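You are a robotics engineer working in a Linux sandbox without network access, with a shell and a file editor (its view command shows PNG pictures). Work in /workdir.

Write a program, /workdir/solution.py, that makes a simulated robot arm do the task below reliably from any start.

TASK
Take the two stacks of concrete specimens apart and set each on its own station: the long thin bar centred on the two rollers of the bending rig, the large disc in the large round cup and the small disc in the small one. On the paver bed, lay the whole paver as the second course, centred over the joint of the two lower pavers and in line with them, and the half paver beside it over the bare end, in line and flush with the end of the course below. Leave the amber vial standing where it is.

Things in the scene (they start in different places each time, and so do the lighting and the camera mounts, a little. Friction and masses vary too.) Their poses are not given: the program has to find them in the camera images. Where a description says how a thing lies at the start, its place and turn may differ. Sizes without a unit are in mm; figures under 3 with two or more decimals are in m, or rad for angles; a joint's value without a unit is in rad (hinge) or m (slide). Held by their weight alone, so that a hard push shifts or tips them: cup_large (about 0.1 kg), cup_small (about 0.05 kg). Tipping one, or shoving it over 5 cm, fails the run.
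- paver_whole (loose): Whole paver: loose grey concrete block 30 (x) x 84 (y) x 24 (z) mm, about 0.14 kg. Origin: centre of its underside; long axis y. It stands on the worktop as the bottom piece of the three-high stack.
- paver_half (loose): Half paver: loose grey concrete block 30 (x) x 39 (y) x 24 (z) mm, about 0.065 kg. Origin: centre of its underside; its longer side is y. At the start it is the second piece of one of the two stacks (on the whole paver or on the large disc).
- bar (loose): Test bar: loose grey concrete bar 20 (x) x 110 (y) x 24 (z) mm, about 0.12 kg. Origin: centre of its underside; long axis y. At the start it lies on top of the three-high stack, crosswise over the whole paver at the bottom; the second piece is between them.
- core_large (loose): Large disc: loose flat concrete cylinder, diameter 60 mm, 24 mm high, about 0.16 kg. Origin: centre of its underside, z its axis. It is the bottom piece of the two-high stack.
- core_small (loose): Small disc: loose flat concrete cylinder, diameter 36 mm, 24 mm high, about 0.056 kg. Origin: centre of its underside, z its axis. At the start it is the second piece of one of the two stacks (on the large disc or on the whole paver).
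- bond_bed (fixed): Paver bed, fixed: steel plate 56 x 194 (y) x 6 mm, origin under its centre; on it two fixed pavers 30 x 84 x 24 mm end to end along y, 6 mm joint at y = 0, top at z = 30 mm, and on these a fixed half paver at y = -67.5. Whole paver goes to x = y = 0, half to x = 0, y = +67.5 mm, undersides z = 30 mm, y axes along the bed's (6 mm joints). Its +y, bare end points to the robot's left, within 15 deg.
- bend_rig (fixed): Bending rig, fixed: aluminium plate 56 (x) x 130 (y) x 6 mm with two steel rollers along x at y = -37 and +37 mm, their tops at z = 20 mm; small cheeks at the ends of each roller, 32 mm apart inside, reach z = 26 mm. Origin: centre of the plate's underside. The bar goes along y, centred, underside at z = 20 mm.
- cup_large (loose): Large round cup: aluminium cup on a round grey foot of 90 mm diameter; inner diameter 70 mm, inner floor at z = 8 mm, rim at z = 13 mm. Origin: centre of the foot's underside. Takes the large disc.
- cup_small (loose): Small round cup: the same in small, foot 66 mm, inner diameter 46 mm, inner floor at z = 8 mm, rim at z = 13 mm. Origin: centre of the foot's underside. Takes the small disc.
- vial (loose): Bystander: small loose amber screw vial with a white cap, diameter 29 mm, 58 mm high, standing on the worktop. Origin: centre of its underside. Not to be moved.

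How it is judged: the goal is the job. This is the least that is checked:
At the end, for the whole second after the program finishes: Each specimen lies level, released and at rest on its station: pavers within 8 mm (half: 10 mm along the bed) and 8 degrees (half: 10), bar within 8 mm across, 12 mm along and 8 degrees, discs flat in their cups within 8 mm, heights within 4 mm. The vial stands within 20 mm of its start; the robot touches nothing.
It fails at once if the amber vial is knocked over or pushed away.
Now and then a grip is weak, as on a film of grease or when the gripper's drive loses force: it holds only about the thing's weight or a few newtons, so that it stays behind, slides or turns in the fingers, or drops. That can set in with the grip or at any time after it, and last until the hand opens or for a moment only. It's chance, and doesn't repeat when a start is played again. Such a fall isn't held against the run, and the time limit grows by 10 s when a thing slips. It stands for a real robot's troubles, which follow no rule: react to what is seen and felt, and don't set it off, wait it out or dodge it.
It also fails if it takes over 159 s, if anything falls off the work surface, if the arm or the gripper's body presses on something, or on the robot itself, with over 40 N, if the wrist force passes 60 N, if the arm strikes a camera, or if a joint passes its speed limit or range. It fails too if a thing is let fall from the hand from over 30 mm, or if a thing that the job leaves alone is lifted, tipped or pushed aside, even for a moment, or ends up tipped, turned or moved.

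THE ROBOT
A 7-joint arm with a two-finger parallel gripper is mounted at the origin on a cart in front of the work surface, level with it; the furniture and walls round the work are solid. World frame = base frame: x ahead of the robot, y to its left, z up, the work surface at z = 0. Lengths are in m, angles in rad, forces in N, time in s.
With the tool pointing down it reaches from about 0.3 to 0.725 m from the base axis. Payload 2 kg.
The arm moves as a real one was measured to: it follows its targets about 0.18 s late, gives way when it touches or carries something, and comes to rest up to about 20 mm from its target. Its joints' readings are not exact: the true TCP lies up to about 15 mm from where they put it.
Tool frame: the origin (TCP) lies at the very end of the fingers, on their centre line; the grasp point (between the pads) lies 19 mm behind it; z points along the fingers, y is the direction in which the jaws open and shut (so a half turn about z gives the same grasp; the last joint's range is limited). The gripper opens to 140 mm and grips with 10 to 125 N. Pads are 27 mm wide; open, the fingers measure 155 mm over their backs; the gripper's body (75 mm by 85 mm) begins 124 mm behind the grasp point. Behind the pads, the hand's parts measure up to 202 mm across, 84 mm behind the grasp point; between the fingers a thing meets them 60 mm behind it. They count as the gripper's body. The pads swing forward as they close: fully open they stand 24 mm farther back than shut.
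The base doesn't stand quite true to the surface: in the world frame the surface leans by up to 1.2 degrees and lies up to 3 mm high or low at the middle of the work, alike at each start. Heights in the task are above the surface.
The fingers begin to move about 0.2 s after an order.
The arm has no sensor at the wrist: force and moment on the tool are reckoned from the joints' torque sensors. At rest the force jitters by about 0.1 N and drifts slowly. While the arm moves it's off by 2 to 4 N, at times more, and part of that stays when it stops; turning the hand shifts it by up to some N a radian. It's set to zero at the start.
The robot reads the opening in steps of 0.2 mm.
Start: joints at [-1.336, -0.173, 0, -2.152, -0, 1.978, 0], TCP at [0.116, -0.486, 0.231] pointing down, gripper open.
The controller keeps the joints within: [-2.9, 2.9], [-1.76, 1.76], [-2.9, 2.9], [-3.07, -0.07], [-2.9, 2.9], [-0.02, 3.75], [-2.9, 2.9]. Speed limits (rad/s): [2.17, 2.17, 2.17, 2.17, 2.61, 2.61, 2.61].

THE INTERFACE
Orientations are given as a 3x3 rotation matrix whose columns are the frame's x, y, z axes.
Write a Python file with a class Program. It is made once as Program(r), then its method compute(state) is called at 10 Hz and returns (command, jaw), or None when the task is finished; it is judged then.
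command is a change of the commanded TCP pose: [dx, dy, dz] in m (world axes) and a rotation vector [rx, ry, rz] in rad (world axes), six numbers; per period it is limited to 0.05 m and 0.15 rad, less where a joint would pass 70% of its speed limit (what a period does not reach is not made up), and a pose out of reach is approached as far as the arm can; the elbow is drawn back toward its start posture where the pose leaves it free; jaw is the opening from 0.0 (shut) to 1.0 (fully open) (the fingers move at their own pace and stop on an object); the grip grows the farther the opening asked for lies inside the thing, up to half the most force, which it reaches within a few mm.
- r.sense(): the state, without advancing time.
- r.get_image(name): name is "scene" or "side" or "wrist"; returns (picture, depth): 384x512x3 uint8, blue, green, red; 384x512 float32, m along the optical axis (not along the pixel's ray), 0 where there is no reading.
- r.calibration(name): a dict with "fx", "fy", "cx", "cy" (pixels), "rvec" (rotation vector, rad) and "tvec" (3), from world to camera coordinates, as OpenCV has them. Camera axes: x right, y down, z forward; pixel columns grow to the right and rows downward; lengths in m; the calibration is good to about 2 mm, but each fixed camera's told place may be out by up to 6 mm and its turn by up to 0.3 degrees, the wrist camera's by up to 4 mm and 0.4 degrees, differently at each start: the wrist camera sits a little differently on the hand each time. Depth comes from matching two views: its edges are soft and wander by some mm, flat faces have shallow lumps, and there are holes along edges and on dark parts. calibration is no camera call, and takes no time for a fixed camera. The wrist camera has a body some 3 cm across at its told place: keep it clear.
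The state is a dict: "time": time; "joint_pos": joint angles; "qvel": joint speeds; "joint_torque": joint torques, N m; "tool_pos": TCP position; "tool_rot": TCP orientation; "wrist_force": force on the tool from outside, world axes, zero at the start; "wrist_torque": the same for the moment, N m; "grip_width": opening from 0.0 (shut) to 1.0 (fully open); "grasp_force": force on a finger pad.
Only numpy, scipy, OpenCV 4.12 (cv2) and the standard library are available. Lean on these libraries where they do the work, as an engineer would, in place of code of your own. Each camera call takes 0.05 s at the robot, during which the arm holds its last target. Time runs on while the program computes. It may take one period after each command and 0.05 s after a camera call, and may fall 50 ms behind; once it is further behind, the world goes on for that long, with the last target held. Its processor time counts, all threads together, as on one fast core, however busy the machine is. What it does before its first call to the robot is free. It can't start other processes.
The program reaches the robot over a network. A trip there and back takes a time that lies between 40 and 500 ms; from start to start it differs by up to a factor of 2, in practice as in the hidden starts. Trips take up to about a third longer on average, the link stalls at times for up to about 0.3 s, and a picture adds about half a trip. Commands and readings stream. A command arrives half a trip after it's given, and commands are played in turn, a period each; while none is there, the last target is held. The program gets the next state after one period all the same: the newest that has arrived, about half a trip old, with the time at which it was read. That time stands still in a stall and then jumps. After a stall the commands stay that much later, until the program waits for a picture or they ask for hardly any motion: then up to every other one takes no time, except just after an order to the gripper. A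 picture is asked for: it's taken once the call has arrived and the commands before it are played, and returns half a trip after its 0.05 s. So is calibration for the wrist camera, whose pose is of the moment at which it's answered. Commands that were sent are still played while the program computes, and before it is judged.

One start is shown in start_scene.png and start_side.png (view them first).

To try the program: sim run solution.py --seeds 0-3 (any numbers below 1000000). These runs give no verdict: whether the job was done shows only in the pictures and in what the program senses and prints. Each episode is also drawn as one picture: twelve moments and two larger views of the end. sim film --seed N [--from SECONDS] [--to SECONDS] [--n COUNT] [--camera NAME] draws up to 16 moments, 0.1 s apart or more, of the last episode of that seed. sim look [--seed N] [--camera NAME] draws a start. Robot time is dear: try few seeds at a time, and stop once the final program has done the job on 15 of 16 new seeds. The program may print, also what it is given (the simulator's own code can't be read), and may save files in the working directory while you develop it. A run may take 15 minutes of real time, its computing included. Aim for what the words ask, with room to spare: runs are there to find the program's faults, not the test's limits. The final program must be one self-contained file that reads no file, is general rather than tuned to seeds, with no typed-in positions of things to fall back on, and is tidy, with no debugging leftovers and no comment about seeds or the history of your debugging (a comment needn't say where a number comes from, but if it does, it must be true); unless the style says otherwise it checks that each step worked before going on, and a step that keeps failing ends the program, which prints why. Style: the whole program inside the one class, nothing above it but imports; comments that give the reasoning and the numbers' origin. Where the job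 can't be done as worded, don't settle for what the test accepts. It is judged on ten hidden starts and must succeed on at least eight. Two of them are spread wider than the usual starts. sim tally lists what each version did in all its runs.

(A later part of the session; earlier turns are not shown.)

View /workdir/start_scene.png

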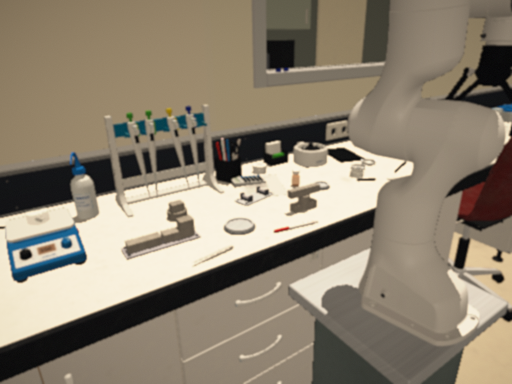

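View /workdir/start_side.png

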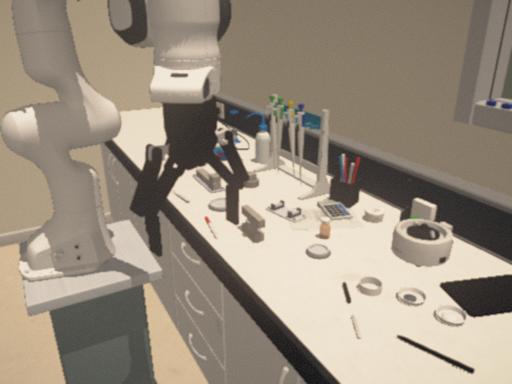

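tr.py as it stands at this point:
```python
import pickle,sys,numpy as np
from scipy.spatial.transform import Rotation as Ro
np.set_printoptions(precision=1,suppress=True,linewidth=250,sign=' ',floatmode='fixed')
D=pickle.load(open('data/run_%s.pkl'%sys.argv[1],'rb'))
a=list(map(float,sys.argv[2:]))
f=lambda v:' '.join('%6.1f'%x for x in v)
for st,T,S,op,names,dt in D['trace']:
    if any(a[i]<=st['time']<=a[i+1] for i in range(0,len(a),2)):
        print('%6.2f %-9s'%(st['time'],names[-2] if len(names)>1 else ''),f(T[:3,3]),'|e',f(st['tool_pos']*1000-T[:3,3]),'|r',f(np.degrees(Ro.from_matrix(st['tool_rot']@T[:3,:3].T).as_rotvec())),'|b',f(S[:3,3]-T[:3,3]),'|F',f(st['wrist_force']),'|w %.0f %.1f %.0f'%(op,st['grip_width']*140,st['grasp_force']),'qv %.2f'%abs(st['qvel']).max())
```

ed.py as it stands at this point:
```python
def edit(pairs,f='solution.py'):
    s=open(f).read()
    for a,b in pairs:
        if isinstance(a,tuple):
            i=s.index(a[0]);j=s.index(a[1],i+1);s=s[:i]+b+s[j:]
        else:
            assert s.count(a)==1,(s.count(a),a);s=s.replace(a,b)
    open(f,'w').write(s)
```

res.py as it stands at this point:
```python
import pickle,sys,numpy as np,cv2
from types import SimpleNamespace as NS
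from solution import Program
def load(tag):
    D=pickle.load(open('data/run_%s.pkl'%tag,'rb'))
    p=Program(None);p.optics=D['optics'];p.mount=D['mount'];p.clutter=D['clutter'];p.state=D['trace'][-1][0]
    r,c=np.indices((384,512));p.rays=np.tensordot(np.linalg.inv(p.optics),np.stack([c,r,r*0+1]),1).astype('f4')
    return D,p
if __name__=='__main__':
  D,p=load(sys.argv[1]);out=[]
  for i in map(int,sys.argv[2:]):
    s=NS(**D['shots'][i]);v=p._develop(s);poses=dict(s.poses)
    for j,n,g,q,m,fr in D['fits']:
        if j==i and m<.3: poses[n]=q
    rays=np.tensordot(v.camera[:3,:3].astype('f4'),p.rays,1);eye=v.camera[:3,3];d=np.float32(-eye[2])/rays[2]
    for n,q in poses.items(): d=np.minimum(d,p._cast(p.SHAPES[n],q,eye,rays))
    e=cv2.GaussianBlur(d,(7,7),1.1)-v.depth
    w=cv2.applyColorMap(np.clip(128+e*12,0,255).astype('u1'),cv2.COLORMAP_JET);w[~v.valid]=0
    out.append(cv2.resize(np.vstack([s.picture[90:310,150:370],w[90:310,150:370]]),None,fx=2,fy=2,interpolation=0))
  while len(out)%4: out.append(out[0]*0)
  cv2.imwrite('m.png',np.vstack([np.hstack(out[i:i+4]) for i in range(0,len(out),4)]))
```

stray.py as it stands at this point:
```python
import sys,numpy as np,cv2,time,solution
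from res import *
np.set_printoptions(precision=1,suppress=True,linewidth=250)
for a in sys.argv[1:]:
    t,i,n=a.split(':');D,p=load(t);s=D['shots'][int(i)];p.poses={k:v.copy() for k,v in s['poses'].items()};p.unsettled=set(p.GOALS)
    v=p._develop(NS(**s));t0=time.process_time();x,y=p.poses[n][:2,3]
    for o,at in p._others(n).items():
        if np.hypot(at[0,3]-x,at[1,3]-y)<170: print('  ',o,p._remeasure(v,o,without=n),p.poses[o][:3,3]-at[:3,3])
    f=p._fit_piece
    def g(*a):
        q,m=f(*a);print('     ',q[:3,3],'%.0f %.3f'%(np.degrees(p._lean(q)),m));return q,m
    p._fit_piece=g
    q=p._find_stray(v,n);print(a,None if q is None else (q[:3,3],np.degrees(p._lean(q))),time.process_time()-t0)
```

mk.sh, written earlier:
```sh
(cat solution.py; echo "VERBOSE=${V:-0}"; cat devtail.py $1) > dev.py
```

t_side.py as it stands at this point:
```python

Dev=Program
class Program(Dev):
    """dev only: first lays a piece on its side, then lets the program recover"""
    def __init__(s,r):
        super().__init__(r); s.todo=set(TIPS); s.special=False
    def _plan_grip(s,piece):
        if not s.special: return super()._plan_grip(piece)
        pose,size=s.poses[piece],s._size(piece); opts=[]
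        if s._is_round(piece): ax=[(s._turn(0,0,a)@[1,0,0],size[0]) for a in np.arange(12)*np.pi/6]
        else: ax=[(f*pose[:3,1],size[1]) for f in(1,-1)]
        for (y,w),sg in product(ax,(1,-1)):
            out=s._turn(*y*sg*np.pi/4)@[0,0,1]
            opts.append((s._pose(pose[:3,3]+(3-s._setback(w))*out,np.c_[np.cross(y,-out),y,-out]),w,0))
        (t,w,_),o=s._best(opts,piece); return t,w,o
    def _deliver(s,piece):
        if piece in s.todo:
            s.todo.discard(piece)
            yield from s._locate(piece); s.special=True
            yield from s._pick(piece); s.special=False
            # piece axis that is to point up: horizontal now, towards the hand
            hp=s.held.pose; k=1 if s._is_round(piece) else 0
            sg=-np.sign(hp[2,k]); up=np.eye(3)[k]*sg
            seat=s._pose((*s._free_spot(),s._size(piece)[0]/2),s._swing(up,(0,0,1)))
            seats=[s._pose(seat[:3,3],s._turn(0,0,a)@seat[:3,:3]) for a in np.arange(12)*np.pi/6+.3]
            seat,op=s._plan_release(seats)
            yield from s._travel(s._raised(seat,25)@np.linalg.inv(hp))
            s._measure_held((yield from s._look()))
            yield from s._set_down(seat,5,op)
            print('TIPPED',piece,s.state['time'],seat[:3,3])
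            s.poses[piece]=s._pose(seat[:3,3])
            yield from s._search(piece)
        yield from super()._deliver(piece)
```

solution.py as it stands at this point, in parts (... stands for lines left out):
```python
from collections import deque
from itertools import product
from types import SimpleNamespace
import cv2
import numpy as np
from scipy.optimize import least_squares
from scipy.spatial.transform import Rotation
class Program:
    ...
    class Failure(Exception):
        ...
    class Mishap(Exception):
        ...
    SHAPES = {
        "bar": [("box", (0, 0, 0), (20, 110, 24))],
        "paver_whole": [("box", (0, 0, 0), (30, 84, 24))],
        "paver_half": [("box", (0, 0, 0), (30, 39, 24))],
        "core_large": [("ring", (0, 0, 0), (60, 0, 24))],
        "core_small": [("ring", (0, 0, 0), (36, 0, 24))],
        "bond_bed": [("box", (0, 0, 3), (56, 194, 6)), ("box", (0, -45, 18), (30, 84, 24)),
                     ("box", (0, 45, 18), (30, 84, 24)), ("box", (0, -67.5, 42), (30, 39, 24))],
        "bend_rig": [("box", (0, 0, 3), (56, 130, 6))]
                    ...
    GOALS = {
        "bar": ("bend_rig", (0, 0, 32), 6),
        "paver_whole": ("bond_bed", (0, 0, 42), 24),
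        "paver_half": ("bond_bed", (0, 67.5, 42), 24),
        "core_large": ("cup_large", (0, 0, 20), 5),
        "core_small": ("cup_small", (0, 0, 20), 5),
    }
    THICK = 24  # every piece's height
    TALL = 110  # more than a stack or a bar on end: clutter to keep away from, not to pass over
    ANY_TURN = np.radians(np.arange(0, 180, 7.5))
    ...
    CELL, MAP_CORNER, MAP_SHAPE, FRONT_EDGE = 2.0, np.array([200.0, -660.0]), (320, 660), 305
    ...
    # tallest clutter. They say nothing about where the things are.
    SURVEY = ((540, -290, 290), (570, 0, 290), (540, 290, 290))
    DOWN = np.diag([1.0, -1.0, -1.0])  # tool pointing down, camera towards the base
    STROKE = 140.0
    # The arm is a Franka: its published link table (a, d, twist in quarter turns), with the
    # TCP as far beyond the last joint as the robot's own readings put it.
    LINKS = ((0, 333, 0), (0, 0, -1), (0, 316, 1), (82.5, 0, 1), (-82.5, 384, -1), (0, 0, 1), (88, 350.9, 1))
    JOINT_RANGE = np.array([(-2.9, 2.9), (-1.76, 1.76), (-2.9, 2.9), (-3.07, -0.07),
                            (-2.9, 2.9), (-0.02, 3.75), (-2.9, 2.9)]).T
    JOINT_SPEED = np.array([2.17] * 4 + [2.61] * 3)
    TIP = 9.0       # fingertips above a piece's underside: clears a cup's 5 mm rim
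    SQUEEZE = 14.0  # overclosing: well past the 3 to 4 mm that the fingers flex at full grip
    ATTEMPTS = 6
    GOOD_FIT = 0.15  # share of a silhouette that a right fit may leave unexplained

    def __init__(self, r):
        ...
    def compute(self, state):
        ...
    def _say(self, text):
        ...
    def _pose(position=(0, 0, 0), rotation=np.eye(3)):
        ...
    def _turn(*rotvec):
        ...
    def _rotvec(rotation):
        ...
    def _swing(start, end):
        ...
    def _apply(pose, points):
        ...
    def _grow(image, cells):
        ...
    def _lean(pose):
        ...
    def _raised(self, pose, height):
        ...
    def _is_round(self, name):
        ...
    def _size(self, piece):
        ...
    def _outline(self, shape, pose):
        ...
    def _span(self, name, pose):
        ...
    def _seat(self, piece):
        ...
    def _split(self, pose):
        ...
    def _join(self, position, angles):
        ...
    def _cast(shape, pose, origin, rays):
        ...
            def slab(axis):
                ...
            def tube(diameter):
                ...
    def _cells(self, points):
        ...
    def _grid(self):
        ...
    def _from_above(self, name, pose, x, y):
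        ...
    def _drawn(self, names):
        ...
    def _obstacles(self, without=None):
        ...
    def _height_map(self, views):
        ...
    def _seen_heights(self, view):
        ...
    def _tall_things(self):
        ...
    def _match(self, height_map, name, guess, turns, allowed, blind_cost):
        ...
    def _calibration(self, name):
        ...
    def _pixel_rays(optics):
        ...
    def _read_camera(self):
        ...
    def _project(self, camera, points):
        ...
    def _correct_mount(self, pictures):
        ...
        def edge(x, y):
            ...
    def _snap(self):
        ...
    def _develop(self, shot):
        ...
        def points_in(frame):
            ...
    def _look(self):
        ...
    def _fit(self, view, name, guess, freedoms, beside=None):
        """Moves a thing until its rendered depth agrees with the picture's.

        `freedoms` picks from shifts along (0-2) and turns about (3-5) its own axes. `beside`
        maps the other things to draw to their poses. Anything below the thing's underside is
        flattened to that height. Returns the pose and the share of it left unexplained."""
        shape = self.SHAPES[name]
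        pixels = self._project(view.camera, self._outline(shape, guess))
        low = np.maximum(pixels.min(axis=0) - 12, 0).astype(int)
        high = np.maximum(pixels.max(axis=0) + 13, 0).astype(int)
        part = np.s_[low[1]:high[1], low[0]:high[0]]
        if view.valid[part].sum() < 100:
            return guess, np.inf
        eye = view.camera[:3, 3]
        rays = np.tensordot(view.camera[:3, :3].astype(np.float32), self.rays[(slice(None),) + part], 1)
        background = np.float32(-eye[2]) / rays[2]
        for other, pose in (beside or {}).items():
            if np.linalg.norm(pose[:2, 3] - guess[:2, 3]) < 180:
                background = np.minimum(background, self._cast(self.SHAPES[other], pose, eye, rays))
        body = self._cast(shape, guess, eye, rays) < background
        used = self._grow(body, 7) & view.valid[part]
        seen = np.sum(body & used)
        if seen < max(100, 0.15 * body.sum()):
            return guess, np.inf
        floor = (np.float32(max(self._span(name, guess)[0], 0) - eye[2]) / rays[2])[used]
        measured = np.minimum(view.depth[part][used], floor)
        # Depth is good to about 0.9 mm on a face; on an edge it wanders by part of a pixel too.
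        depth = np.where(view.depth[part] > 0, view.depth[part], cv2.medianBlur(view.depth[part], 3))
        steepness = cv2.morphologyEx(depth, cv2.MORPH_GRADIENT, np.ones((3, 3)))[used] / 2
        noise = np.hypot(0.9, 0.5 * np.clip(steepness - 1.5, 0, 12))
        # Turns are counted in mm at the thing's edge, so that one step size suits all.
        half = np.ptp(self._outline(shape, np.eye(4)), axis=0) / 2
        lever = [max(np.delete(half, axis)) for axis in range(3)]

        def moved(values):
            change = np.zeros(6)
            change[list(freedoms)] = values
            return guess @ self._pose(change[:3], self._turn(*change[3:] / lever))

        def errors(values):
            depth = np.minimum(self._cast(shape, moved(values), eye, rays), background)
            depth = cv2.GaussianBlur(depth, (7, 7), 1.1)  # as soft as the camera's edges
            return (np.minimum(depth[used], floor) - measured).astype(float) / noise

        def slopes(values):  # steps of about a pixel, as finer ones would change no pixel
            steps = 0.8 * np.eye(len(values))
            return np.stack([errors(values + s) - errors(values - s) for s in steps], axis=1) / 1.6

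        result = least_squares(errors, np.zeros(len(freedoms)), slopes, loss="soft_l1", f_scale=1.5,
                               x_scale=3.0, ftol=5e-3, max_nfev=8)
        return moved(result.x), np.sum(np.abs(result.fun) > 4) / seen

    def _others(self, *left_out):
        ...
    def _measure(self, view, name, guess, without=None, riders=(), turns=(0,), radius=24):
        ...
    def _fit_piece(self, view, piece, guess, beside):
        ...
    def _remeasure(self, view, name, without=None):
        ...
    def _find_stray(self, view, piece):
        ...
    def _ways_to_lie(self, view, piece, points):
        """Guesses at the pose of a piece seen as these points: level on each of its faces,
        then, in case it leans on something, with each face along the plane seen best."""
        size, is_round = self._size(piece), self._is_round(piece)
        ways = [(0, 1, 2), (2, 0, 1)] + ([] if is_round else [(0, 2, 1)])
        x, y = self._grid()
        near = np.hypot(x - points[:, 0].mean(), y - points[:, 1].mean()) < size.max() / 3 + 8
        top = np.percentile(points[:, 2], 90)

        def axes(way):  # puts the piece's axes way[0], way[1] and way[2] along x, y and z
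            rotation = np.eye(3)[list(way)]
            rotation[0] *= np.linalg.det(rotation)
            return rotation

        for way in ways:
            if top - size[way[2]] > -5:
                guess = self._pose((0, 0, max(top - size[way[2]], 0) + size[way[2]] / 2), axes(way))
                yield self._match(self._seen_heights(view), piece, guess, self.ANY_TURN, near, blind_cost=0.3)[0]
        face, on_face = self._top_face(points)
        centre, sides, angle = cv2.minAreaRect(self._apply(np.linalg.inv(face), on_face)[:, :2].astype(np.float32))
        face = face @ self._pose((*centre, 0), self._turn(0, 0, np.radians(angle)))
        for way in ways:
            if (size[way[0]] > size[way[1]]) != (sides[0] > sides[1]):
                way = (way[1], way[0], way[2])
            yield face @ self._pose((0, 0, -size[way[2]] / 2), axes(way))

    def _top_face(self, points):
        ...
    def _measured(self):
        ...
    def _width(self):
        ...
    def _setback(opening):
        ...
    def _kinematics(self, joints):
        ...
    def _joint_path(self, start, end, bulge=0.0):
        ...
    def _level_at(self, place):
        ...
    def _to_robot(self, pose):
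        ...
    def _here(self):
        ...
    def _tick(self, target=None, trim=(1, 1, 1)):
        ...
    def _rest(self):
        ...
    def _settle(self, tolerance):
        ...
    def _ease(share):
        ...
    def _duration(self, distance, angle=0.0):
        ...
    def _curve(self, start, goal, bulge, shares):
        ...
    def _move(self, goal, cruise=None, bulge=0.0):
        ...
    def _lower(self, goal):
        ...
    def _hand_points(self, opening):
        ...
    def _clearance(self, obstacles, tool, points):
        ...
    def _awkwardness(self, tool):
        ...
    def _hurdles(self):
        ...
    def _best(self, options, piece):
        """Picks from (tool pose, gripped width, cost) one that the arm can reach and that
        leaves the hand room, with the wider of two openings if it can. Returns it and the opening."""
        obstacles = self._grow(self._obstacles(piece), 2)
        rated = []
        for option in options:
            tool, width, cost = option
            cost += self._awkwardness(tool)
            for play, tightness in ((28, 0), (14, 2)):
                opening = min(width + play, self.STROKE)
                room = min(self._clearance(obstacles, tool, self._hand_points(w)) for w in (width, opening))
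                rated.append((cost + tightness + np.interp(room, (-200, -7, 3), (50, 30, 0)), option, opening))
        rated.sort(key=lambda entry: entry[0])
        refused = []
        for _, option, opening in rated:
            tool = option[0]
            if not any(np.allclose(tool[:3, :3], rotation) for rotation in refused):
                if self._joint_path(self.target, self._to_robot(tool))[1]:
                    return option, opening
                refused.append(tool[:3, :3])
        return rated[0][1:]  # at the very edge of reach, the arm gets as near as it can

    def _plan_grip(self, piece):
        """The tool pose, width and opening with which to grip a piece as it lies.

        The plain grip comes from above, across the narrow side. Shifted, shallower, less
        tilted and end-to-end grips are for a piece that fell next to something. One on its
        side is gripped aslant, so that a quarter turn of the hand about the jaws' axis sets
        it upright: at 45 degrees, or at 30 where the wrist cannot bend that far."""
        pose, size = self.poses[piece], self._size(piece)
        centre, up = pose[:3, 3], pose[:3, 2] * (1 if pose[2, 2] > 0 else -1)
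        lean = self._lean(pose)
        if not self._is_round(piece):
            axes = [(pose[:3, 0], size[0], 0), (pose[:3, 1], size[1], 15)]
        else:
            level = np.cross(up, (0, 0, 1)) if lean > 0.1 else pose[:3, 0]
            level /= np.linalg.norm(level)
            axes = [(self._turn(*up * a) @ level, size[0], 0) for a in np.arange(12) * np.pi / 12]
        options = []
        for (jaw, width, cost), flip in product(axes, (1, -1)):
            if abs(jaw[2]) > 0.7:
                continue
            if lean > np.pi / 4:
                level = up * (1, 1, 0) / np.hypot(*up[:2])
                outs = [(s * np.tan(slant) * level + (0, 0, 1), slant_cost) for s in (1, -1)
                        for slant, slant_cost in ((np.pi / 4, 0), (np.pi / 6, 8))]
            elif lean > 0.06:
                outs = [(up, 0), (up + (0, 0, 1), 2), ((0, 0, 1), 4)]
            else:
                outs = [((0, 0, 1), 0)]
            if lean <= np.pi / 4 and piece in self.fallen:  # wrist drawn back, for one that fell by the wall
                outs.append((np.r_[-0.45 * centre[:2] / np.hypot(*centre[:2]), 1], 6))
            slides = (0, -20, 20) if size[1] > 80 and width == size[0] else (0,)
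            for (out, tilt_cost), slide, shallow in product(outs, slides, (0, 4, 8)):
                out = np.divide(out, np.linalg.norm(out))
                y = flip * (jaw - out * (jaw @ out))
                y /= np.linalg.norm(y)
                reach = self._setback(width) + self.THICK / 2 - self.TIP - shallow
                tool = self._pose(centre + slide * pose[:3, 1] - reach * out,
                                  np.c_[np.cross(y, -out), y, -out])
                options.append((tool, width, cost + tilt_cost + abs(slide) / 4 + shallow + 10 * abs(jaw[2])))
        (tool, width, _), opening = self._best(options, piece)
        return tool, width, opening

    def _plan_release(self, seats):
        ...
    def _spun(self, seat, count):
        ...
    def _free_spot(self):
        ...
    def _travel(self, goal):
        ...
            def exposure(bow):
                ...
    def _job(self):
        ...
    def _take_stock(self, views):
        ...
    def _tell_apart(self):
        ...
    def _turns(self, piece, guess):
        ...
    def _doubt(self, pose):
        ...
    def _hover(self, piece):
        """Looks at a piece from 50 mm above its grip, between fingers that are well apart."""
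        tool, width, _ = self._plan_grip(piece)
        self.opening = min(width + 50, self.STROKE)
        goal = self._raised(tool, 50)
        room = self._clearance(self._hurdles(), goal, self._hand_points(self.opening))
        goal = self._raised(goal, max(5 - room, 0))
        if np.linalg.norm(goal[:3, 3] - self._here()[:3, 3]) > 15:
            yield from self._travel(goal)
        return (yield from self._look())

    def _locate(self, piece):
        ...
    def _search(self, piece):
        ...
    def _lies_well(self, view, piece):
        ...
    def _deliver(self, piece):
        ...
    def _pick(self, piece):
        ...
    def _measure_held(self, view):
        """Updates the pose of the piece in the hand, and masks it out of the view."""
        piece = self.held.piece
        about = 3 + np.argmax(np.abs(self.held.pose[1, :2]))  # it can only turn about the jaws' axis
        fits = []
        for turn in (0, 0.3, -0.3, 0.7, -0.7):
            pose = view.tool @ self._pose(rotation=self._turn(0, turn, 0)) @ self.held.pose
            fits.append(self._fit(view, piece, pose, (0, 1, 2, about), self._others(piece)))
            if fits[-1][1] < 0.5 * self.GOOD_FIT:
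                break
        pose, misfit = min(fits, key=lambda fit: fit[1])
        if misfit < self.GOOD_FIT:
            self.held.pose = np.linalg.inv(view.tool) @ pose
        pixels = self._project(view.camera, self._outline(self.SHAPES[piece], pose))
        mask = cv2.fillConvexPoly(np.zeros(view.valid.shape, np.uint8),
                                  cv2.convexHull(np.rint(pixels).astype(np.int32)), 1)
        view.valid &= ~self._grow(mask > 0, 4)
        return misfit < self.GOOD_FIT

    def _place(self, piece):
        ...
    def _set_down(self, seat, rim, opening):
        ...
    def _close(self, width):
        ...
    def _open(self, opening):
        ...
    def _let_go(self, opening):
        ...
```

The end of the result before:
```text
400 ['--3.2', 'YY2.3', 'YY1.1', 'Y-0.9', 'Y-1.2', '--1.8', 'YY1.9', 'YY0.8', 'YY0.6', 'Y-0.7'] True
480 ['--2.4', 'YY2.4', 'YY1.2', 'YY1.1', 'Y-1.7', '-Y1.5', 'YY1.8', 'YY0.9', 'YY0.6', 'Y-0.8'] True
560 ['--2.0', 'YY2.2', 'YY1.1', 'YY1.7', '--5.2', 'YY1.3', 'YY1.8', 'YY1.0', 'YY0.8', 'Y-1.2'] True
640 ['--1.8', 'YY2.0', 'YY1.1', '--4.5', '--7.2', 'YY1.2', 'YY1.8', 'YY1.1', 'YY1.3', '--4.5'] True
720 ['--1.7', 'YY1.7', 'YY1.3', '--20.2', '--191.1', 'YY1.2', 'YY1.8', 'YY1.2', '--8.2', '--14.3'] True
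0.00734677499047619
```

```bash
cd /workdir; sh mk.sh t_side.py; echo 'TIPS=["paver_half","bar"]' >> dev.py; sim run dev.py --seeds 4
```

```text
seed 4: ran (25.64 s, 1.97 s of it while the program computed)
  peaks (forces smoothed over 0.04 s; joint_speed as a share of its limit): {'wrist_N': 3.91, 'joint_speed': 0.58}
  printed:
    mount [ -81.1  -13.7 -225. ] [ 0.4 -0.2 -0.6]
    survey bond_bed [ 558. -170.    0.] -10 0.07
    survey bar [626.  60.  60.] 172 0.25
    survey bend_rig [440. 274.   0.] 172 0.05
    survey vial [ 650. -228.    0.] 0 0.16
    survey core_large [474. 132.  12.] 0 0.07
    survey cup_large [ 422. -376.    0.] 0 0.02
    survey cup_small [560. 206.   0.] 0 0.03
       14.4 shot 3 fit core_small [474.  140.6  36.3] yaw 0.1 lean 5.1 misfit 0.288 moved [ 0.  -1.4  0.3]
    [ 24.2 s] stopped: the arm stays 12 mm from its target
    tag 19806 cpu 2.0
seed 4 drawn, picture: /workdir/pics/film_9_4.png
1 run
```

```bash
cd /workdir; python3 tr.py 19806 14 29 | awk 'NR%3==0'; python3 - <<'E'
import pickle,numpy as np
np.set_printoptions(precision=2,suppress=True)
for t in pickle.load(open('data/run_19806.pkl','rb'))['trace'][::8]:
    if t[0]['time']>14: print('%.1f'%t[0]['time'],t[0]['joint_pos'],t[1][:3,2],t[1][:3,0])
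E
```

```text
 14.67 _tick      470.3  132.8   87.5 |e    0.3    3.3   -0.6 |r   -0.2    1.2   -1.1 |b    0.6    1.6    4.8 |F    8.7    4.9   -0.0 |w 80 80.0 0 qv 0.00
 15.30 _tick      470.3  132.9   87.6 |e    0.3    3.2   -0.7 |r   -0.2    1.5   -1.7 |b    0.4   -1.1    5.3 |F    8.6    4.9   -0.1 |w 67 80.0 0 qv 0.00
 15.60 _tick      470.3  133.1   87.6 |e    0.9    1.5   -0.8 |r    0.0    2.0   -2.9 |b   -0.1   -1.7    5.6 |F    8.2    4.7    0.8 |w 67 67.0 0 qv 0.08
 15.90 _tick      470.2  133.3   87.7 |e    0.6    0.7   -0.6 |r    0.5    2.5   -4.3 |b   -0.3   -2.2    5.8 |F    7.8    4.4    1.5 |w 67 67.0 0 qv 0.11
 16.18 _tick      470.2  133.7   87.9 |e    0.2    0.2   -0.4 |r    1.1    3.2   -5.9 |b   -0.3   -2.6    6.0 |F    6.4    4.8    0.5 |w 67 67.0 0 qv 0.15
 16.50 _tick      470.1  134.2   88.1 |e    0.4   -0.5   -0.6 |r    1.5    3.7   -7.0 |b   -0.5   -2.6    6.1 |F    6.5    4.6    1.2 |w 67 67.0 0 qv 0.16
 16.79 _tick      470.0  134.7   88.3 |e    0.6   -1.0   -0.8 |r    1.9    4.3   -8.1 |b   -0.8   -2.5    6.4 |F    7.1    4.5    0.3 |w 67 67.0 0 qv 0.19
 17.09 _tick      469.9  135.3   88.5 |e    0.7   -1.6   -0.8 |r    2.4    4.7   -8.9 |b   -1.0   -2.0    6.7 |F    5.6    5.6    1.0 |w 67 67.0 0 qv 0.22
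 17.39 _tick      469.8  135.9   88.7 |e    0.7   -2.4   -0.8 |r    3.0    5.0   -9.4 |b   -1.4   -1.2    6.9 |F    7.0    5.8    1.0 |w 67 67.0 0 qv 0.24
 17.69 _tick      469.7  136.5   89.0 |e    0.5   -2.0   -0.9 |r    3.6    5.2   -9.6 |b   -1.5   -0.5    7.2 |F    8.1    6.3    0.5 |w 67 67.0 0 qv 0.25
 17.99 _tick      469.5  137.1   89.3 |e   -1.3    2.6   -0.9 |r    4.4    5.4   -9.5 |b   -0.5   -3.1    7.5 |F    6.2    5.8    0.6 |w 67 67.0 0 qv 0.34
 18.29 _tick      469.4  137.8   89.5 |e   -0.7    0.9   -0.6 |r    5.0    5.4   -9.3 |b   -0.2   -3.6    7.5 |F    5.6    4.5   -0.2 |w 67 67.0 0 qv 0.45
 18.60 _tick      469.3  138.4   89.8 |e    0.4   -1.8   -0.3 |r    5.1    5.2   -8.0 |b   -0.3   -3.1    7.5 |F    4.7    4.8   -0.3 |w 67 67.0 0 qv 0.54
 18.90 _tick      469.2  139.0   90.0 |e    1.0   -2.3    0.6 |r    5.1    5.0   -6.4 |b   -0.9   -2.2    6.9 |F    3.6    5.1    0.8 |w 67 67.0 0 qv 0.76
 19.20 _tick      469.1  139.6   90.2 |e    1.2    1.7    2.4 |r    5.8    4.7   -5.5 |b   -1.3   -4.0    5.4 |F    3.5    5.4   -0.8 |w 67 67.0 0 qv 1.13
 19.49 _tick      469.0  140.1   90.4 |e    1.0    5.7    4.0 |r    7.0    4.5   -5.2 |b   -2.0   -7.6    2.8 |F    3.8    5.8    0.7 |w 67 67.0 0 qv 0.89
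 19.80 _tick      468.9  140.5   90.6 |e   -1.6    5.0    2.3 |r    6.6    4.1   -4.5 |b    0.0  -10.5    2.2 |F    5.5    6.6   -1.0 |w 67 67.0 0 qv 0.52
 20.10 _tick      468.8  140.9   90.8 |e    6.8    4.1    5.9 |r    5.8    3.0   -3.6 |b   -5.5  -13.3   -2.3 |F    3.6    7.3   -0.8 |w 67 67.0 0 qv 0.36
 20.40 _tick      468.8  141.2   90.9 |e   -0.2   -3.8   -1.8 |r    4.4    2.5   -2.9 |b   -4.5  -11.0   -0.5 |F    4.1    6.2   -1.7 |w 67 67.0 0 qv 0.57
 20.68 _tick      468.7  141.4   91.0 |e   -4.6   -8.6   -5.6 |r    3.2    2.6   -2.4 |b   -1.6   -6.1    2.7 |F    2.7    6.7   -0.5 |w 67 67.0 0 qv 0.18
 21.00 _tick      468.7  141.4   91.0 |e   -2.0   -4.3   -2.6 |r    1.8    1.9   -1.2 |b   -1.0   -4.5    3.5 |F    0.5    6.3   -0.8 |w 67 67.0 0 qv 0.09
 21.29 _tick      461.7  141.5   74.9 |e    6.9   -0.9   15.8 |r    0.9    1.1   -0.4 |b   -1.1   -4.2    3.6 |F   -0.3    5.3   -0.0 |w 67 67.0 0 qv 0.05
 21.59 _tick      453.8  141.6   56.6 |e   15.7    2.2   32.6 |r    0.5    0.6   -0.2 |b   -1.6   -4.8    3.6 |F    0.6    6.0    1.4 |w 67 67.0 0 qv 0.59
 21.90 _tick      453.8  141.6   56.6 |e   10.3   11.2   14.2 |r   -1.1   -0.5   -0.3 |b   -5.6  -10.1    3.3 |F    1.9    6.3    0.0 |w 67 67.0 0 qv 0.37
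 22.19 _tick      453.8  141.6   56.6 |e    7.8   10.5    9.5 |r   -1.6   -0.1   -0.1 |b   -9.7  -15.8   -3.7 |F    3.0    7.0   -0.2 |w 67 67.0 0 qv 0.22
 22.49 _tick      453.8  141.6   56.6 |e    8.1    7.2    8.9 |r   -1.7    0.2   -0.3 |b  -13.9  -19.6   -7.0 |F    2.5    7.5   -0.2 |w 67 67.0 0 qv 0.23
 22.80 _tick      453.8  141.6   56.6 |e    8.5    5.2    6.5 |r   -1.4    0.0   -1.0 |b  -18.5  -21.8  -10.7 |F    2.4    7.2   -0.8 |w 67 67.0 0 qv 0.06
 23.09 _tick      453.8  141.6   56.6 |e    7.4    7.5    4.5 |r   -1.2    0.2   -1.0 |b  -22.3  -26.1  -12.9 |F    3.2    6.0   -0.3 |w 67 67.0 0 qv 0.15
 23.39 _tick      453.8  141.6   56.6 |e    6.6    8.9    3.4 |r   -0.9    0.6   -0.8 |b  -25.7  -30.8  -14.6 |F    2.4    5.2    0.3 |w 67 67.0 0 qv 0.08
 23.70 _tick      453.8  141.6   56.6 |e    6.4    9.5    3.0 |r   -0.7    0.8   -0.8 |b  -29.1  -35.8  -16.2 |F    2.2    5.4    0.1 |w 67 67.0 0 qv 0.05
 24.00 _tick      453.8  141.6   56.6 |e    6.5    9.7    3.1 |r   -0.6    0.8   -0.7 |b  -32.4  -40.9  -17.8 |F    2.0    5.2    0.3 |w 67 67.0 0 qv 0.03
14.1 [ 0.26 -0.04  0.03 -2.41 -0.03  2.38 -1.24] [ 0.04 -0.01 -1.  ] [ 0.    1.   -0.01]
15.6 [ 0.26 -0.05  0.03 -2.42 -0.03  2.4  -1.25] [ 0.07 -0.01 -1.  ] [-0.04  1.   -0.01]
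16.4 [ 0.26 -0.1   0.03 -2.5  -0.04  2.48 -1.35] [ 0.15 -0.01 -0.99] [-0.21  0.98 -0.04]
17.2 [ 0.28 -0.17  0.03 -2.62 -0.12  2.63 -1.48] [ 0.28 -0.01 -0.96] [-0.44  0.89 -0.14]
18.0 [ 0.27 -0.24  0.04 -2.76 -0.31  2.83 -1.58] [ 0.42 -0.01 -0.91] [-0.64  0.71 -0.3 ]
18.8 [ 0.   -0.28  0.24 -2.87 -0.7   3.06 -1.58] [ 0.55 -0.01 -0.83] [-0.73  0.47 -0.49]
19.6 [-0.73 -0.46  0.95 -2.92 -0.98  3.42 -1.46] [ 0.66 -0.01 -0.75] [-0.73  0.22 -0.64]
20.4 [-0.97 -0.73  1.32 -3.03 -0.68  3.71 -1.72] [ 0.72 -0.01 -0.69] [-0.69  0.05 -0.72]
21.2 [-0.96 -0.78  1.39 -3.06 -0.55  3.73 -1.86] [ 0.73 -0.01 -0.68] [-0.68  0.01 -0.73]
22.0 [-0.97 -0.78  1.65 -3.06 -0.21  3.73 -1.98] [ 0.73 -0.01 -0.68] [-0.68  0.01 -0.73]
22.8 [-1.   -0.77  1.67 -3.07 -0.19  3.73 -2.  ] [ 0.73 -0.01 -0.68] [-0.68  0.01 -0.73]
23.6 [-1.01 -0.71  1.7  -3.07 -0.12  3.73 -2.08] [ 0.73 -0.01 -0.68] [-0.68  0.01 -0.73]
```

```bash
cd /workdir; python3 - <<'E'
from ed import edit
edit([('''        return rated[0][1:]  # at the very edge of reach, the arm gets as near as it can
''','''        for _, option, opening in rated:
            if self._lean(option[0]) < 0.1:  # at the edge of its reach the arm gets as near as it can
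                return option, opening
        raise self.Failure(f"the arm cannot reach a pose that suits {piece}")
''')])
edit([('product(ax,(1,-1))','product(ax,(1,-1,.67,-.67))'),('w,0))\n        (t','w,10*(abs(sg)<1)))\n        (t')],'t_side.py')
E
sh mk.sh t_side.py; echo 'TIPS=["paver_half","bar"]' >> dev.py; sim run dev.py --seeds 4
```

```text
seed 4: ran (25.64 s, 1.91 s of it while the program computed)
  peaks (forces smoothed over 0.04 s; joint_speed as a share of its limit): {'wrist_N': 5.1, 'joint_speed': 0.57}
  printed:
    mount [ -81.1  -13.7 -225. ] [ 0.4 -0.2 -0.6]
    survey bond_bed [ 558. -170.    0.] -10 0.07
    survey bar [626.  60.  60.] 172 0.25
    survey bend_rig [440. 274.   0.] 172 0.05
    survey vial [ 650. -228.    0.] 0 0.16
    survey core_large [474. 132.  12.] 0 0.07
    survey cup_large [ 422. -376.    0.] 0 0.02
    survey cup_small [560. 206.   0.] 0 0.03
       14.3 shot 3 fit core_small [474.1 141.4  36.1] yaw 0.0 lean 2.9 misfit 0.315 moved [0.1 1.4 0.1]
    [ 24.1 s] stopped: the arm stays 11 mm from its target
    tag 19806 cpu 2.1
seed 4 drawn, picture: /workdir/pics/film_10_4.png
1 run
```

```bash
cd /workdir; cat > ik.py <<'E'
from res import *
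import solution
np.set_printoptions(precision=2,suppress=True)
D,p=load('19806');tr=D['trace'];k=[i for i,t in enumerate(tr) if t[0]['time']>14.5][0];p.state=tr[k][0]
f=p._kinematics;Q=[]
def g(q): Q.append(q);return f(q)
p._kinematics=g
e=tr[-1][1].copy();e[:3,3]=(471,141,41);print(p._joint_path(tr[k][1],e));print(np.array(Q[2::3]))
E
python3 ik.py
```

```text
(array([2.24, 0.44, 1.69, 0.92, 5.63, 1.39, 4.08]), np.True_)
[[ 0.26 -0.07  0.03 -2.44 -0.03  2.41 -1.26]
 [ 0.27 -0.11  0.03 -2.53 -0.08  2.54 -1.37]
 [ 0.28 -0.15  0.03 -2.62 -0.14  2.66 -1.45]
 [ 0.27 -0.17  0.04 -2.7  -0.25  2.79 -1.51]
 [ 0.22 -0.18  0.07 -2.77 -0.44  2.91 -1.49]
 [ 0.08 -0.17  0.16 -2.8  -0.77  3.02 -1.36]
 [-0.15 -0.15  0.33 -2.77 -1.34  3.08 -0.99]
 [-0.22 -0.12  0.43 -2.71 -1.88  3.05 -0.58]
 [-0.14 -0.11  0.41 -2.7  -2.19  2.96 -0.38]
 [-0.06 -0.1   0.41 -2.74 -2.34  2.84 -0.32]
 [-0.01 -0.09  0.41 -2.79 -2.43  2.7  -0.35]]
```

```bash
cd /workdir; python3 - <<'E'
from ed import edit
edit([('''    JOINT_RANGE = np.array([(-2.9, 2.9), (-1.76, 1.76), (-2.9, 2.9), (-3.07, -0.07),
                            (-2.9, 2.9), (-0.02, 3.75), (-2.9, 2.9)]).T
''','''    # The joints' ranges, with the third and fifth narrowed: when the elbow swings out or the
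    # wrist flips over, the controller's choice among the solutions cannot be foreseen.
    JOINT_RANGE = np.array([(-2.9, 2.9), (-1.76, 1.76), (-0.9, 0.9), (-3.07, -0.07),
                            (-1.7, 1.7), (-0.02, 3.75), (-2.9, 2.9)]).T
''')])
E
sh mk.sh t_side.py; echo 'TIPS=["paver_half","bar"]' >> dev.py; sim run dev.py --seeds 4
```

```text
seed 4: ran (49.61 s, 3.0 s of it while the program computed)
  peaks (forces smoothed over 0.04 s; joint_speed as a share of its limit): {'wrist_N': 6.2, 'joint_speed': 0.59}
  printed:
    mount [ -81.1  -13.7 -225. ] [ 0.4 -0.2 -0.6]
    survey bond_bed [ 558. -170.    0.] -10 0.07
    survey bar [626.  60.  60.] 172 0.25
    survey bend_rig [440. 274.   0.] 172 0.05
    survey vial [ 650. -228.    0.] 0 0.16
    survey core_large [474. 132.  12.] 0 0.07
    survey cup_large [ 422. -376.    0.] 0 0.02
    survey cup_small [560. 206.   0.] 0 0.03
       14.3 shot 3 fit core_small [474.  140.9  36.2] yaw -0.0 lean 3.1 misfit 0.298 moved [-0.  -1.1  0.2]
       held paver_half [-1.9  0.   3.9] [-2.3  0.5  5.5] lean 32.7 F 63
       WEAK 23.7 F 29.9 w 37.1
       WEAK 24.8 F 23.1 w 37.6
       WEAK 25.9 F 23.1 w 37.6
       WEAK 27.0 F 23.1 w 37.6
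    TIPPED paver_half 28.7583 [422.  -4.  15.]
    [ 33.8 s] found paver_half at [420.  -8.  17.], leaning 0 deg
       35.4 shot 7 fit paver_half [419.2  -4.3  17.4] yaw 79.3 lean 2.0 misfit 0.210 moved [-0.8  1.7 -0. ]
    [ 37.2 s] found paver_half at [419.  -8.  17.], leaning 0 deg
       38.9 shot 9 fit paver_half [418.4  -4.9  17.2] yaw -103.1 lean 0.3 misfit 0.213 moved [-1.6  1.1 -0.3]
    [ 42.5 s] found paver_half at [421. -13.  17.], leaning 0 deg
       44.5 shot 12 fit paver_half [420.   -5.3  17.3] yaw 77.7 lean 1.4 misfit 0.217 moved [-2.   0.7 -0.2]
    [ 48.1 s] found paver_half at [420. -13.  17.], leaning 0 deg
    [ 48.1 s] stopped: paver_half cannot be measured
    tag 19806 cpu 3.3
seed 4 drawn, picture: /workdir/pics/film_11_4.png
1 run
```

```bash
cd /workdir; python3 - <<'E'
from ed import edit
edit([('ways = [(0, 1, 2), (2, 0, 1)] +','ways = [(0, 1, 2), (2, 1, 0)] +')])
E
python3 stray.py 19806:6:paver_half | tail -8; sh mk.sh t_side.py; echo 'TIPS=["paver_half","bar"]' >> dev.py; sim run dev.py --seeds 4
```

```text
   core_large True [-2.4  4.4 -0.2]
      [419.7  -8.1  17.5] 0 0.175
      [419.5  -8.2  17.4] 0 0.198
      [419.6  -8.1  15. ] 89 0.002
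      [419.6  -8.1  15. ] 89 0.002
19806:6:paver_half (array([419.6,  -8.1,  15. ]), np.float64(89.00042496799928)) 0.42485975900000006
seed 4: ran (82.26 s, 2.53 s of it while the program computed)
  peaks (forces smoothed over 0.04 s; joint_speed as a share of its limit): {'wrist_N': 11.56, 'joint_speed': 0.6}
  printed:
    mount [ -81.1  -13.7 -225. ] [ 0.4 -0.2 -0.6]
    survey bond_bed [ 558. -170.    0.] -10 0.07
    survey bar [626.  60.  60.] 172 0.25
    survey bend_rig [440. 274.   0.] 172 0.05
    survey vial [ 650. -228.    0.] 0 0.16
    survey core_large [474. 132.  12.] 0 0.07
    survey cup_large [ 422. -376.    0.] 0 0.02
    survey cup_small [560. 206.   0.] 0 0.03
       14.3 shot 3 fit core_small [474.4 141.4  36.2] yaw 0.0 lean 3.3 misfit 0.322 moved [ 0.4 -0.6  0.2]
       held paver_half [-1.9  0.   3.9] [-2.1  0.5  5.6] lean 32.9 F 64
    TIPPED paver_half 28.75 [422.  -4.  15.]
    [ 33.8 s] found paver_half at [419.  -8.  15.], leaning 90 deg
    [ 40.8 s] laying paver_half flat on the worktop for a better grip
       held paver_half [-1.6  0.  -5.2] [-1.2 -3.5 -5.5] lean 44.9 F 62
       held paver_half [-0.1  0.  -3.6] [ 7.7  3.4 -6.8] lean 1.0 F 63
    [ 63.5 s] paver_half is off its seat by -1.7, -0.2, -0.3 mm, lean 0.0, twist 1.4 deg
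       held bar [ -2.8   0.  -10.4] [ -3.    0.2 -10.8] lean 30.8 F 72
    [ 80.8 s] stopped: bar met something before it was down
    tag 19806 cpu 3.3
seed 4 drawn, picture: /workdir/pics/film_12_4.png
1 run
```

```bash
cd /workdir; python3 - <<'E'
from res import *
D,p=load('19806')
for i,s in enumerate(D['shots']): print(i,'%.1f'%s['time'],s['held'] and s['held']['piece'],'%.0f'%np.degrees(p._lean(s['tool'])))
E
python3 res.py 19806 7 8 9 10; python3 - <<'E'
from ed import edit
edit([('''        if np.linalg.norm(goal[:3, 3] - self._here()[:3, 3]) > 15:
''','''        away = np.linalg.inv(goal) @ self._here()
        if np.linalg.norm(away[:3, 3]) > 15 or self._lean(away) > 0.15:
'''),
('''            for (out, tilt_cost), slide, shallow in product(outs, slides, (0, 4, 8)):''','''            shallows = (8,) if lean > np.pi / 4 else (0, 4, 8)  # a slanted pad's corner hangs up to 12 mm lower
            for (out, tilt_cost), slide, shallow in product(outs, slides, shallows):'''),
])
edit([('(3-s._setback(w))','(6-s._setback(w))')],'t_side.py')
E
```

View /workdir/m.png

```text
0 4.0 None 1
1 7.2 None 1
2 10.1 None 1
3 14.3 None 2
4 14.9 None 2
5 23.6 paver_half 59
6 33.8 None 2
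7 36.4 None 43
8 45.9 paver_half 45
9 49.5 None 44
10 58.3 paver_half 3
11 63.5 None 3
12 65.2 None 3
13 77.3 bar 59
```

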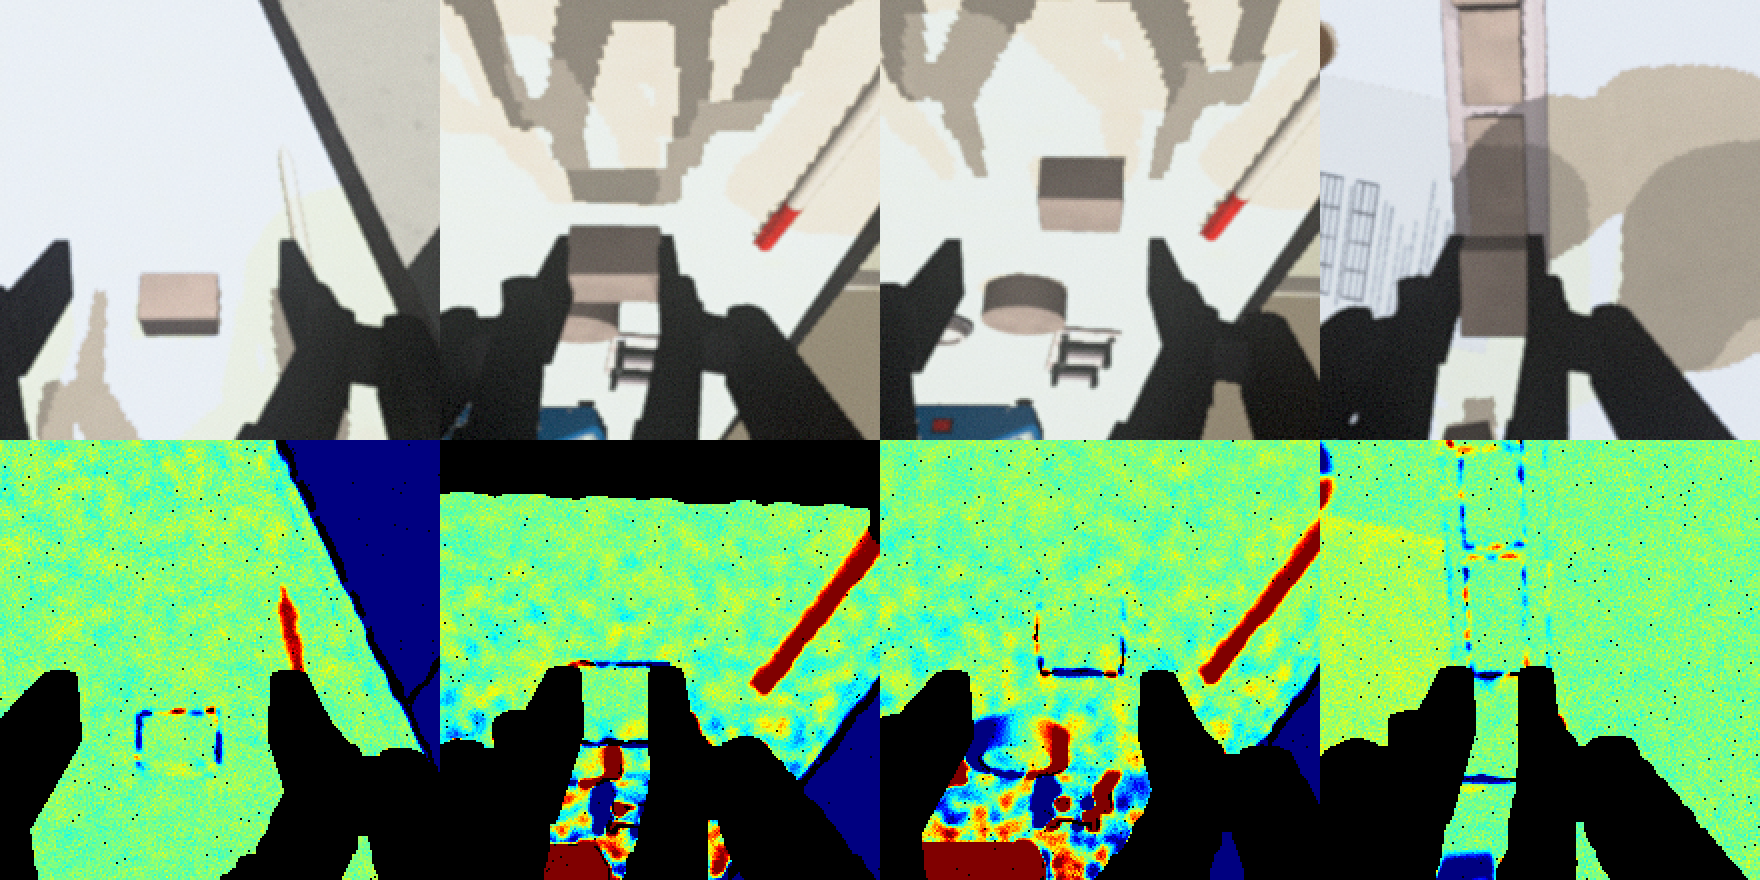

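```bash
cd /workdir; python3 - <<'E'
from ed import edit
edit([('''        about = 3 + np.argmax(np.abs(self.held.pose[1, :2]))  # it can only turn about the jaws' axis
''','''        # Between the pads it can slide two ways, and turn about the jaws' axis.
        jaw = np.argmax(np.abs(self.held.pose[1, :2]))
'''),('(0, 1, 2, about)','(1 - jaw, 2, 3 + jaw)'),
('''        background = np.float32(-eye[2]) / rays[2]
''','''        descent = np.maximum(-rays[2], 0.05)  # a slanted camera may look above the horizon
        background = np.float32(eye[2]) / descent
'''),
('(np.float32(max(self._span(name, guess)[0], 0) - eye[2]) / rays[2])[used]','np.float32(eye[2] - max(self._span(name, guess)[0], 0)) / descent[used]'),
])
E
sh mk.sh t_side.py; echo 'TIPS=["core_small","bar"]' >> dev.py; cp dev.py dev_side.py; sh mk.sh t_drop.py; cp dev.py dev_drop.py; sim run dev_side.py --seeds 3; sim run dev_drop.py --seeds 7-8
```

```text
seed 3: stopped at 62.69 s: the arm or the gripper's body pressed on something with over 40 N (gripper body/arm wrist3 on pipette_stand_c4) (62.69 s, 2.39 s of it while the program computed)
  peaks (forces smoothed over 0.04 s; joint_speed as a share of its limit): {'wrist_N': 41.12, 'joint_speed': 0.59}
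  printed:
    mount [ -81.6  -13.8 -220. ] [-0.1 -0.3  4.5]
    survey bond_bed [500. 290.   0.] 0 0.05
    survey bar [ 444. -184.   60.] 7 0.20
    survey bend_rig [618. -16.   0.] 172 0.08
    survey vial [ 590. -238.    0.] 0 0.15
    survey core_large [568. 104.  12.] 0 0.06
    survey cup_large [ 542. -374.    0.] 0 0.02
    survey cup_small [646. 230.   0.] 0 0.03
       14.5 shot 3 fit paver_half [565.9 112.4  35.3] yaw -0.9 lean 2.1 misfit 0.205 moved [-0.1  0.4 -0.7]
       held core_small [-0.8  0.   5.3] [-2.3  0.   8.3] lean 47.0 F 61
    TIPPED core_small 28.7333 [478. -16.  18.]
    [ 31.3 s] found core_small at [483. -15.  17.], leaning 83 deg
    [ 36.9 s] laying core_small flat on the worktop for a better grip
       held core_small [-5.   0.   3.6] [-5.6  0.   6.6] lean 44.9 F 61
    [ 58.9 s] the arm stays 12 mm from its target
seed 3 drawn, picture: /workdir/pics/film_13_3.png
1 run
seed 7: ran (156.97 s, 5.43 s of it while the program computed)
  peaks (forces smoothed over 0.04 s; joint_speed as a share of its limit): {'wrist_N': 21.11, 'joint_speed': 0.61}
  printed:
    mount [ -82.3  -14.5 -220.8] [-0.8 -1.   3.7]
    survey bond_bed [ 550. -128.    0.] -10 0.08
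    survey bar [ 418. -178.   60.] 158 0.14
    survey bend_rig [468. 318.   0.] 7 0.05
    survey vial [ 408. -390.    0.] 0 0.14
    survey core_large [586. 214.  12.] 0 0.05
    survey cup_large [ 486. -328.    0.] 0 0.03
    survey cup_small [536.  44.   0.] 0 0.03
       14.3 shot 3 fit paver_half [583.1 222.2  35.5] yaw -2.4 lean 0.8 misfit 0.204 moved [-0.9  0.2 -0.5]
    DROP core_small 23.7167 [530.6  49.3  35.8]
       WEAK 24.1 F 0.0 w 38.8
    [ 27.4 s] core_small met something before it was down
       held core_small [ 2.7  0.  -3.6] [3.9 0.  9.9] lean 0.4 F 62
    [ 33.3 s] core_small is off its seat by -0.3, 0.5, -0.2 mm, lean 0.0, twist 0.0 deg
       WEAK 40.1 F 44.0 w 17.6
       WEAK 41.2 F 38.0 w 17.8
    DROP bar 41.5333 [449.9 155.9  83. ]
    [ 42.2 s] bar slipped out of the fingers
    [ 45.7 s] found bar at [488. 169.  10.], leaning 89 deg
    [ 50.8 s] laying bar flat on the worktop for a better grip
       held bar [-2.1  0.  -5.1] [-2.3  0.  -3.3] lean 60.9 F 70
    [ 73.5 s] bar is off its seat by -2.1, -1.0, -0.2 mm, lean 0.0, twist 0.7 deg
    DROP paver_half 82.2 [558.4 -60.3  93.6]
       held paver_half [-0.  0. -2.] [ 8.6 -0.  40.1] lean 6.3 F 0
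       WEAK 82.8 F 0.0 w 28.9
    [ 82.9 s] paver_half slipped out of the fingers
       85.7 shot 17 fit cup_small [531.7  44.3   0. ] yaw 0.0 lean 0.0 misfit 0.268 moved [-0.3  0.3  0. ]
       85.7 shot 17 fit cup_small [535.4  89.2   0. ] yaw 0.0 lean 0.0 misfit 0.833 moved [ -0.6 -14.8   0. ]
       85.7 shot 17 fit core_small [530.9  45.   19.8] yaw -90.0 lean 2.0 misfit 0.165 moved [-1.1 -1.   0. ]
       85.7 shot 17 fit core_small [530.9  45.   19.8] yaw -90.0 lean 2.0 misfit 0.165 moved [-1.1 -1.   0. ]
    [ 85.7 s] found paver_half at [473. -53.  12.], leaning 0 deg
    [ 98.9 s] paver_half is off its seat by 1.7, -1.5, -0.4 mm, lean 0.0, twist 2.0 deg
    [101.6 s] core_small is off its seat by -0.6, 0.1, -0.3 mm, lean 0.0, twist 0.0 deg
    DROP paver_whole 109.05 [ 547.  -118.5   91.7]
       WEAK 109.5 F 0.0 w 33.0
    [110.0 s] paver_whole slipped out of the fingers
       112.9 shot 24 fit bond_bed [ 549.8 -122.3    0. ] yaw -7.5 lean 0.0 misfit 0.378 moved [-0.2  1.7  0. ]
       112.9 shot 24 fit bond_bed [ 549.8 -122.3    0. ] yaw -7.5 lean 0.0 misfit 0.378 moved [-0.2  1.7  0. ]
       112.9 shot 24 fit paver_half [559.4 -57.3  41.8] yaw -10.0 lean 1.0 misfit 0.103 moved [-0.6 -1.3  0.1]
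    [112.9 s] found paver_whole at [ 551. -123.   42.], leaning 0 deg
    [115.4 s] paver_whole is off its seat by 2.3, 0.0, -0.4 mm, lean 0.0, twist 7.4 deg
       WEAK 119.1 F 29.5 w 28.4
       WEAK 120.3 F 27.7 w 28.4
       WEAK 121.3 F 27.7 w 28.4
       WEAK 122.4 F 27.7 w 28.4
       WEAK 123.4 F 27.7 w 28.4
       WEAK 124.5 F 27.7 w 28.4
       WEAK 125.6 F 27.7 w 28.4
       WEAK 126.7 F 27.7 w 28.4
    [128.9 s] paver_whole is off its seat by -1.5, -0.9, -0.4 mm, lean 0.0, twist 0.3 deg
    [130.3 s] paver_half is off its seat by 2.5, -1.8, -0.4 mm, lean 0.0, twist 0.4 deg
    DROP core_large 136.65 [565.1 203.4  50.3]
       WEAK 137.1 F 0.0 w 62.7
    [137.4 s] core_large slipped out of the fingers
    [139.6 s] found core_large at [580. 189.  12.], leaning 0 deg
    [155.4 s] core_large is off its seat by -1.7, 1.4, -0.4 mm, lean 0.0, twist 0.0 deg
    [155.4 s] all five pieces were seen lying on their stations
    tag 17598 cpu 6.8
seed 8: stopped at 169.01 s: out of time (169.01 s, 5.23 s of it while the program computed)
  peaks (forces smoothed over 0.04 s; joint_speed as a share of its limit): {'wrist_N': 11.57, 'joint_speed': 0.58}
  printed:
    mount [ -83.1  -14.7 -221.3] [-1.6 -1.3  3.1]
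    survey bond_bed [ 426. -214.    0.] 5 0.07
    survey bar [482. 330.  60.] 0 0.13
    survey bend_rig [614.  24.   0.] 172 0.10
    survey vial [ 564. -268.    0.] 0 0.13
    survey core_large [488. 164.  12.] 0 0.03
    survey cup_large [482. -28.   0.] 0 0.02
    survey cup_small [ 384. -396.    0.] 0 0.03
       14.4 shot 3 fit paver_half [486. 172.  36.] yaw -0.0 lean 0.0 misfit 0.185 moved [ 0.  0. -0.]
    DROP core_small 22.525 [ 382.5 -210.7   62.4]
       WEAK 22.9 F 1.1 w 35.9
    [ 23.2 s] core_small slipped out of the fingers
    [ 25.2 s] found core_small at [ 356. -223.   12.], leaning 0 deg
    [ 39.4 s] core_small is off its seat by -2.5, 1.2, -0.1 mm, lean 0.0, twist 0.0 deg
    DROP bar 48.4333 [555.2 243.5  83.9]
       WEAK 48.8 F 0.0 w 22.7
    [ 49.1 s] bar slipped out of the fingers
    [ 52.0 s] found bar at [560. 239.  12.], leaning 0 deg
       WEAK 58.4 F 3.5 w 19.8
    [ 58.9 s] bar slipped out of the fingers
       62.0 shot 12 fit paver_whole [479.2 330.1  12. ] yaw 167.8 lean 2.2 misfit 0.343 moved [ 1.2 -1.9 -0. ]
       62.0 shot 12 fit paver_whole [479.2 330.1  12. ] yaw 167.8 lean 2.2 misfit 0.343 moved [ 1.2 -1.9 -0. ]
    [ 62.0 s] found bar at [565. 240.  12.], leaning 0 deg
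       WEAK 70.8 F 37.8 w 18.1
       WEAK 71.8 F 28.9 w 18.6
       WEAK 72.9 F 28.9 w 18.6
    [ 75.2 s] bar is off its seat by 1.5, -0.8, -0.2 mm, lean 0.0, twist 1.0 deg
    DROP paver_half 81.4 [449.4 268.2  68.4]
       WEAK 81.8 F 0.0 w 32.5
    [ 82.1 s] paver_half slipped out of the fingers
    [ 85.0 s] found paver_half at [433. 264.  15.], leaning 89 deg
    [ 91.4 s] laying paver_half flat on the worktop for a better grip
       held paver_half [-0.4  0.   4.3] [-0.4  0.   5.9] lean 43.7 F 62
    [119.8 s] paver_half is off its seat by -1.1, -0.4, -0.0 mm, lean 0.0, twist 0.4 deg
    DROP paver_whole 127.1417 [470.8 314.3  90.6]
       WEAK 127.5 F 0.0 w 32.5
    [127.8 s] paver_whole slipped out of the fingers
    [130.7 s] found paver_whole at [522. 307.  12.], leaning 0 deg
    [148.8 s] paver_whole is off its seat by 0.2, -1.7, 0.1 mm, lean 0.0, twist 1.4 deg
    DROP core_large 156.9833 [484.3  88.5  45.5]
       WEAK 157.4 F 0.0 w 62.7
    [157.7 s] core_large slipped out of the fingers
       159.5 shot 29 fit bend_rig [613.1  28.4   0. ] yaw 176.0 lean 0.0 misfit 0.652 moved [-4.9 -1.6  0. ]
       159.5 shot 29 fit bend_rig [559.   39.4   0. ] yaw 177.2 lean 0.0 misfit 1.923 moved [ 1.  -0.6  0. ]
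    [159.5 s] found core_large at [493.  67.  12.], leaning 0 deg
seed 7 drawn, picture: /workdir/pics/film_15_7.png
seed 8 drawn, picture: /workdir/pics/film_15_8.png
2 run
```

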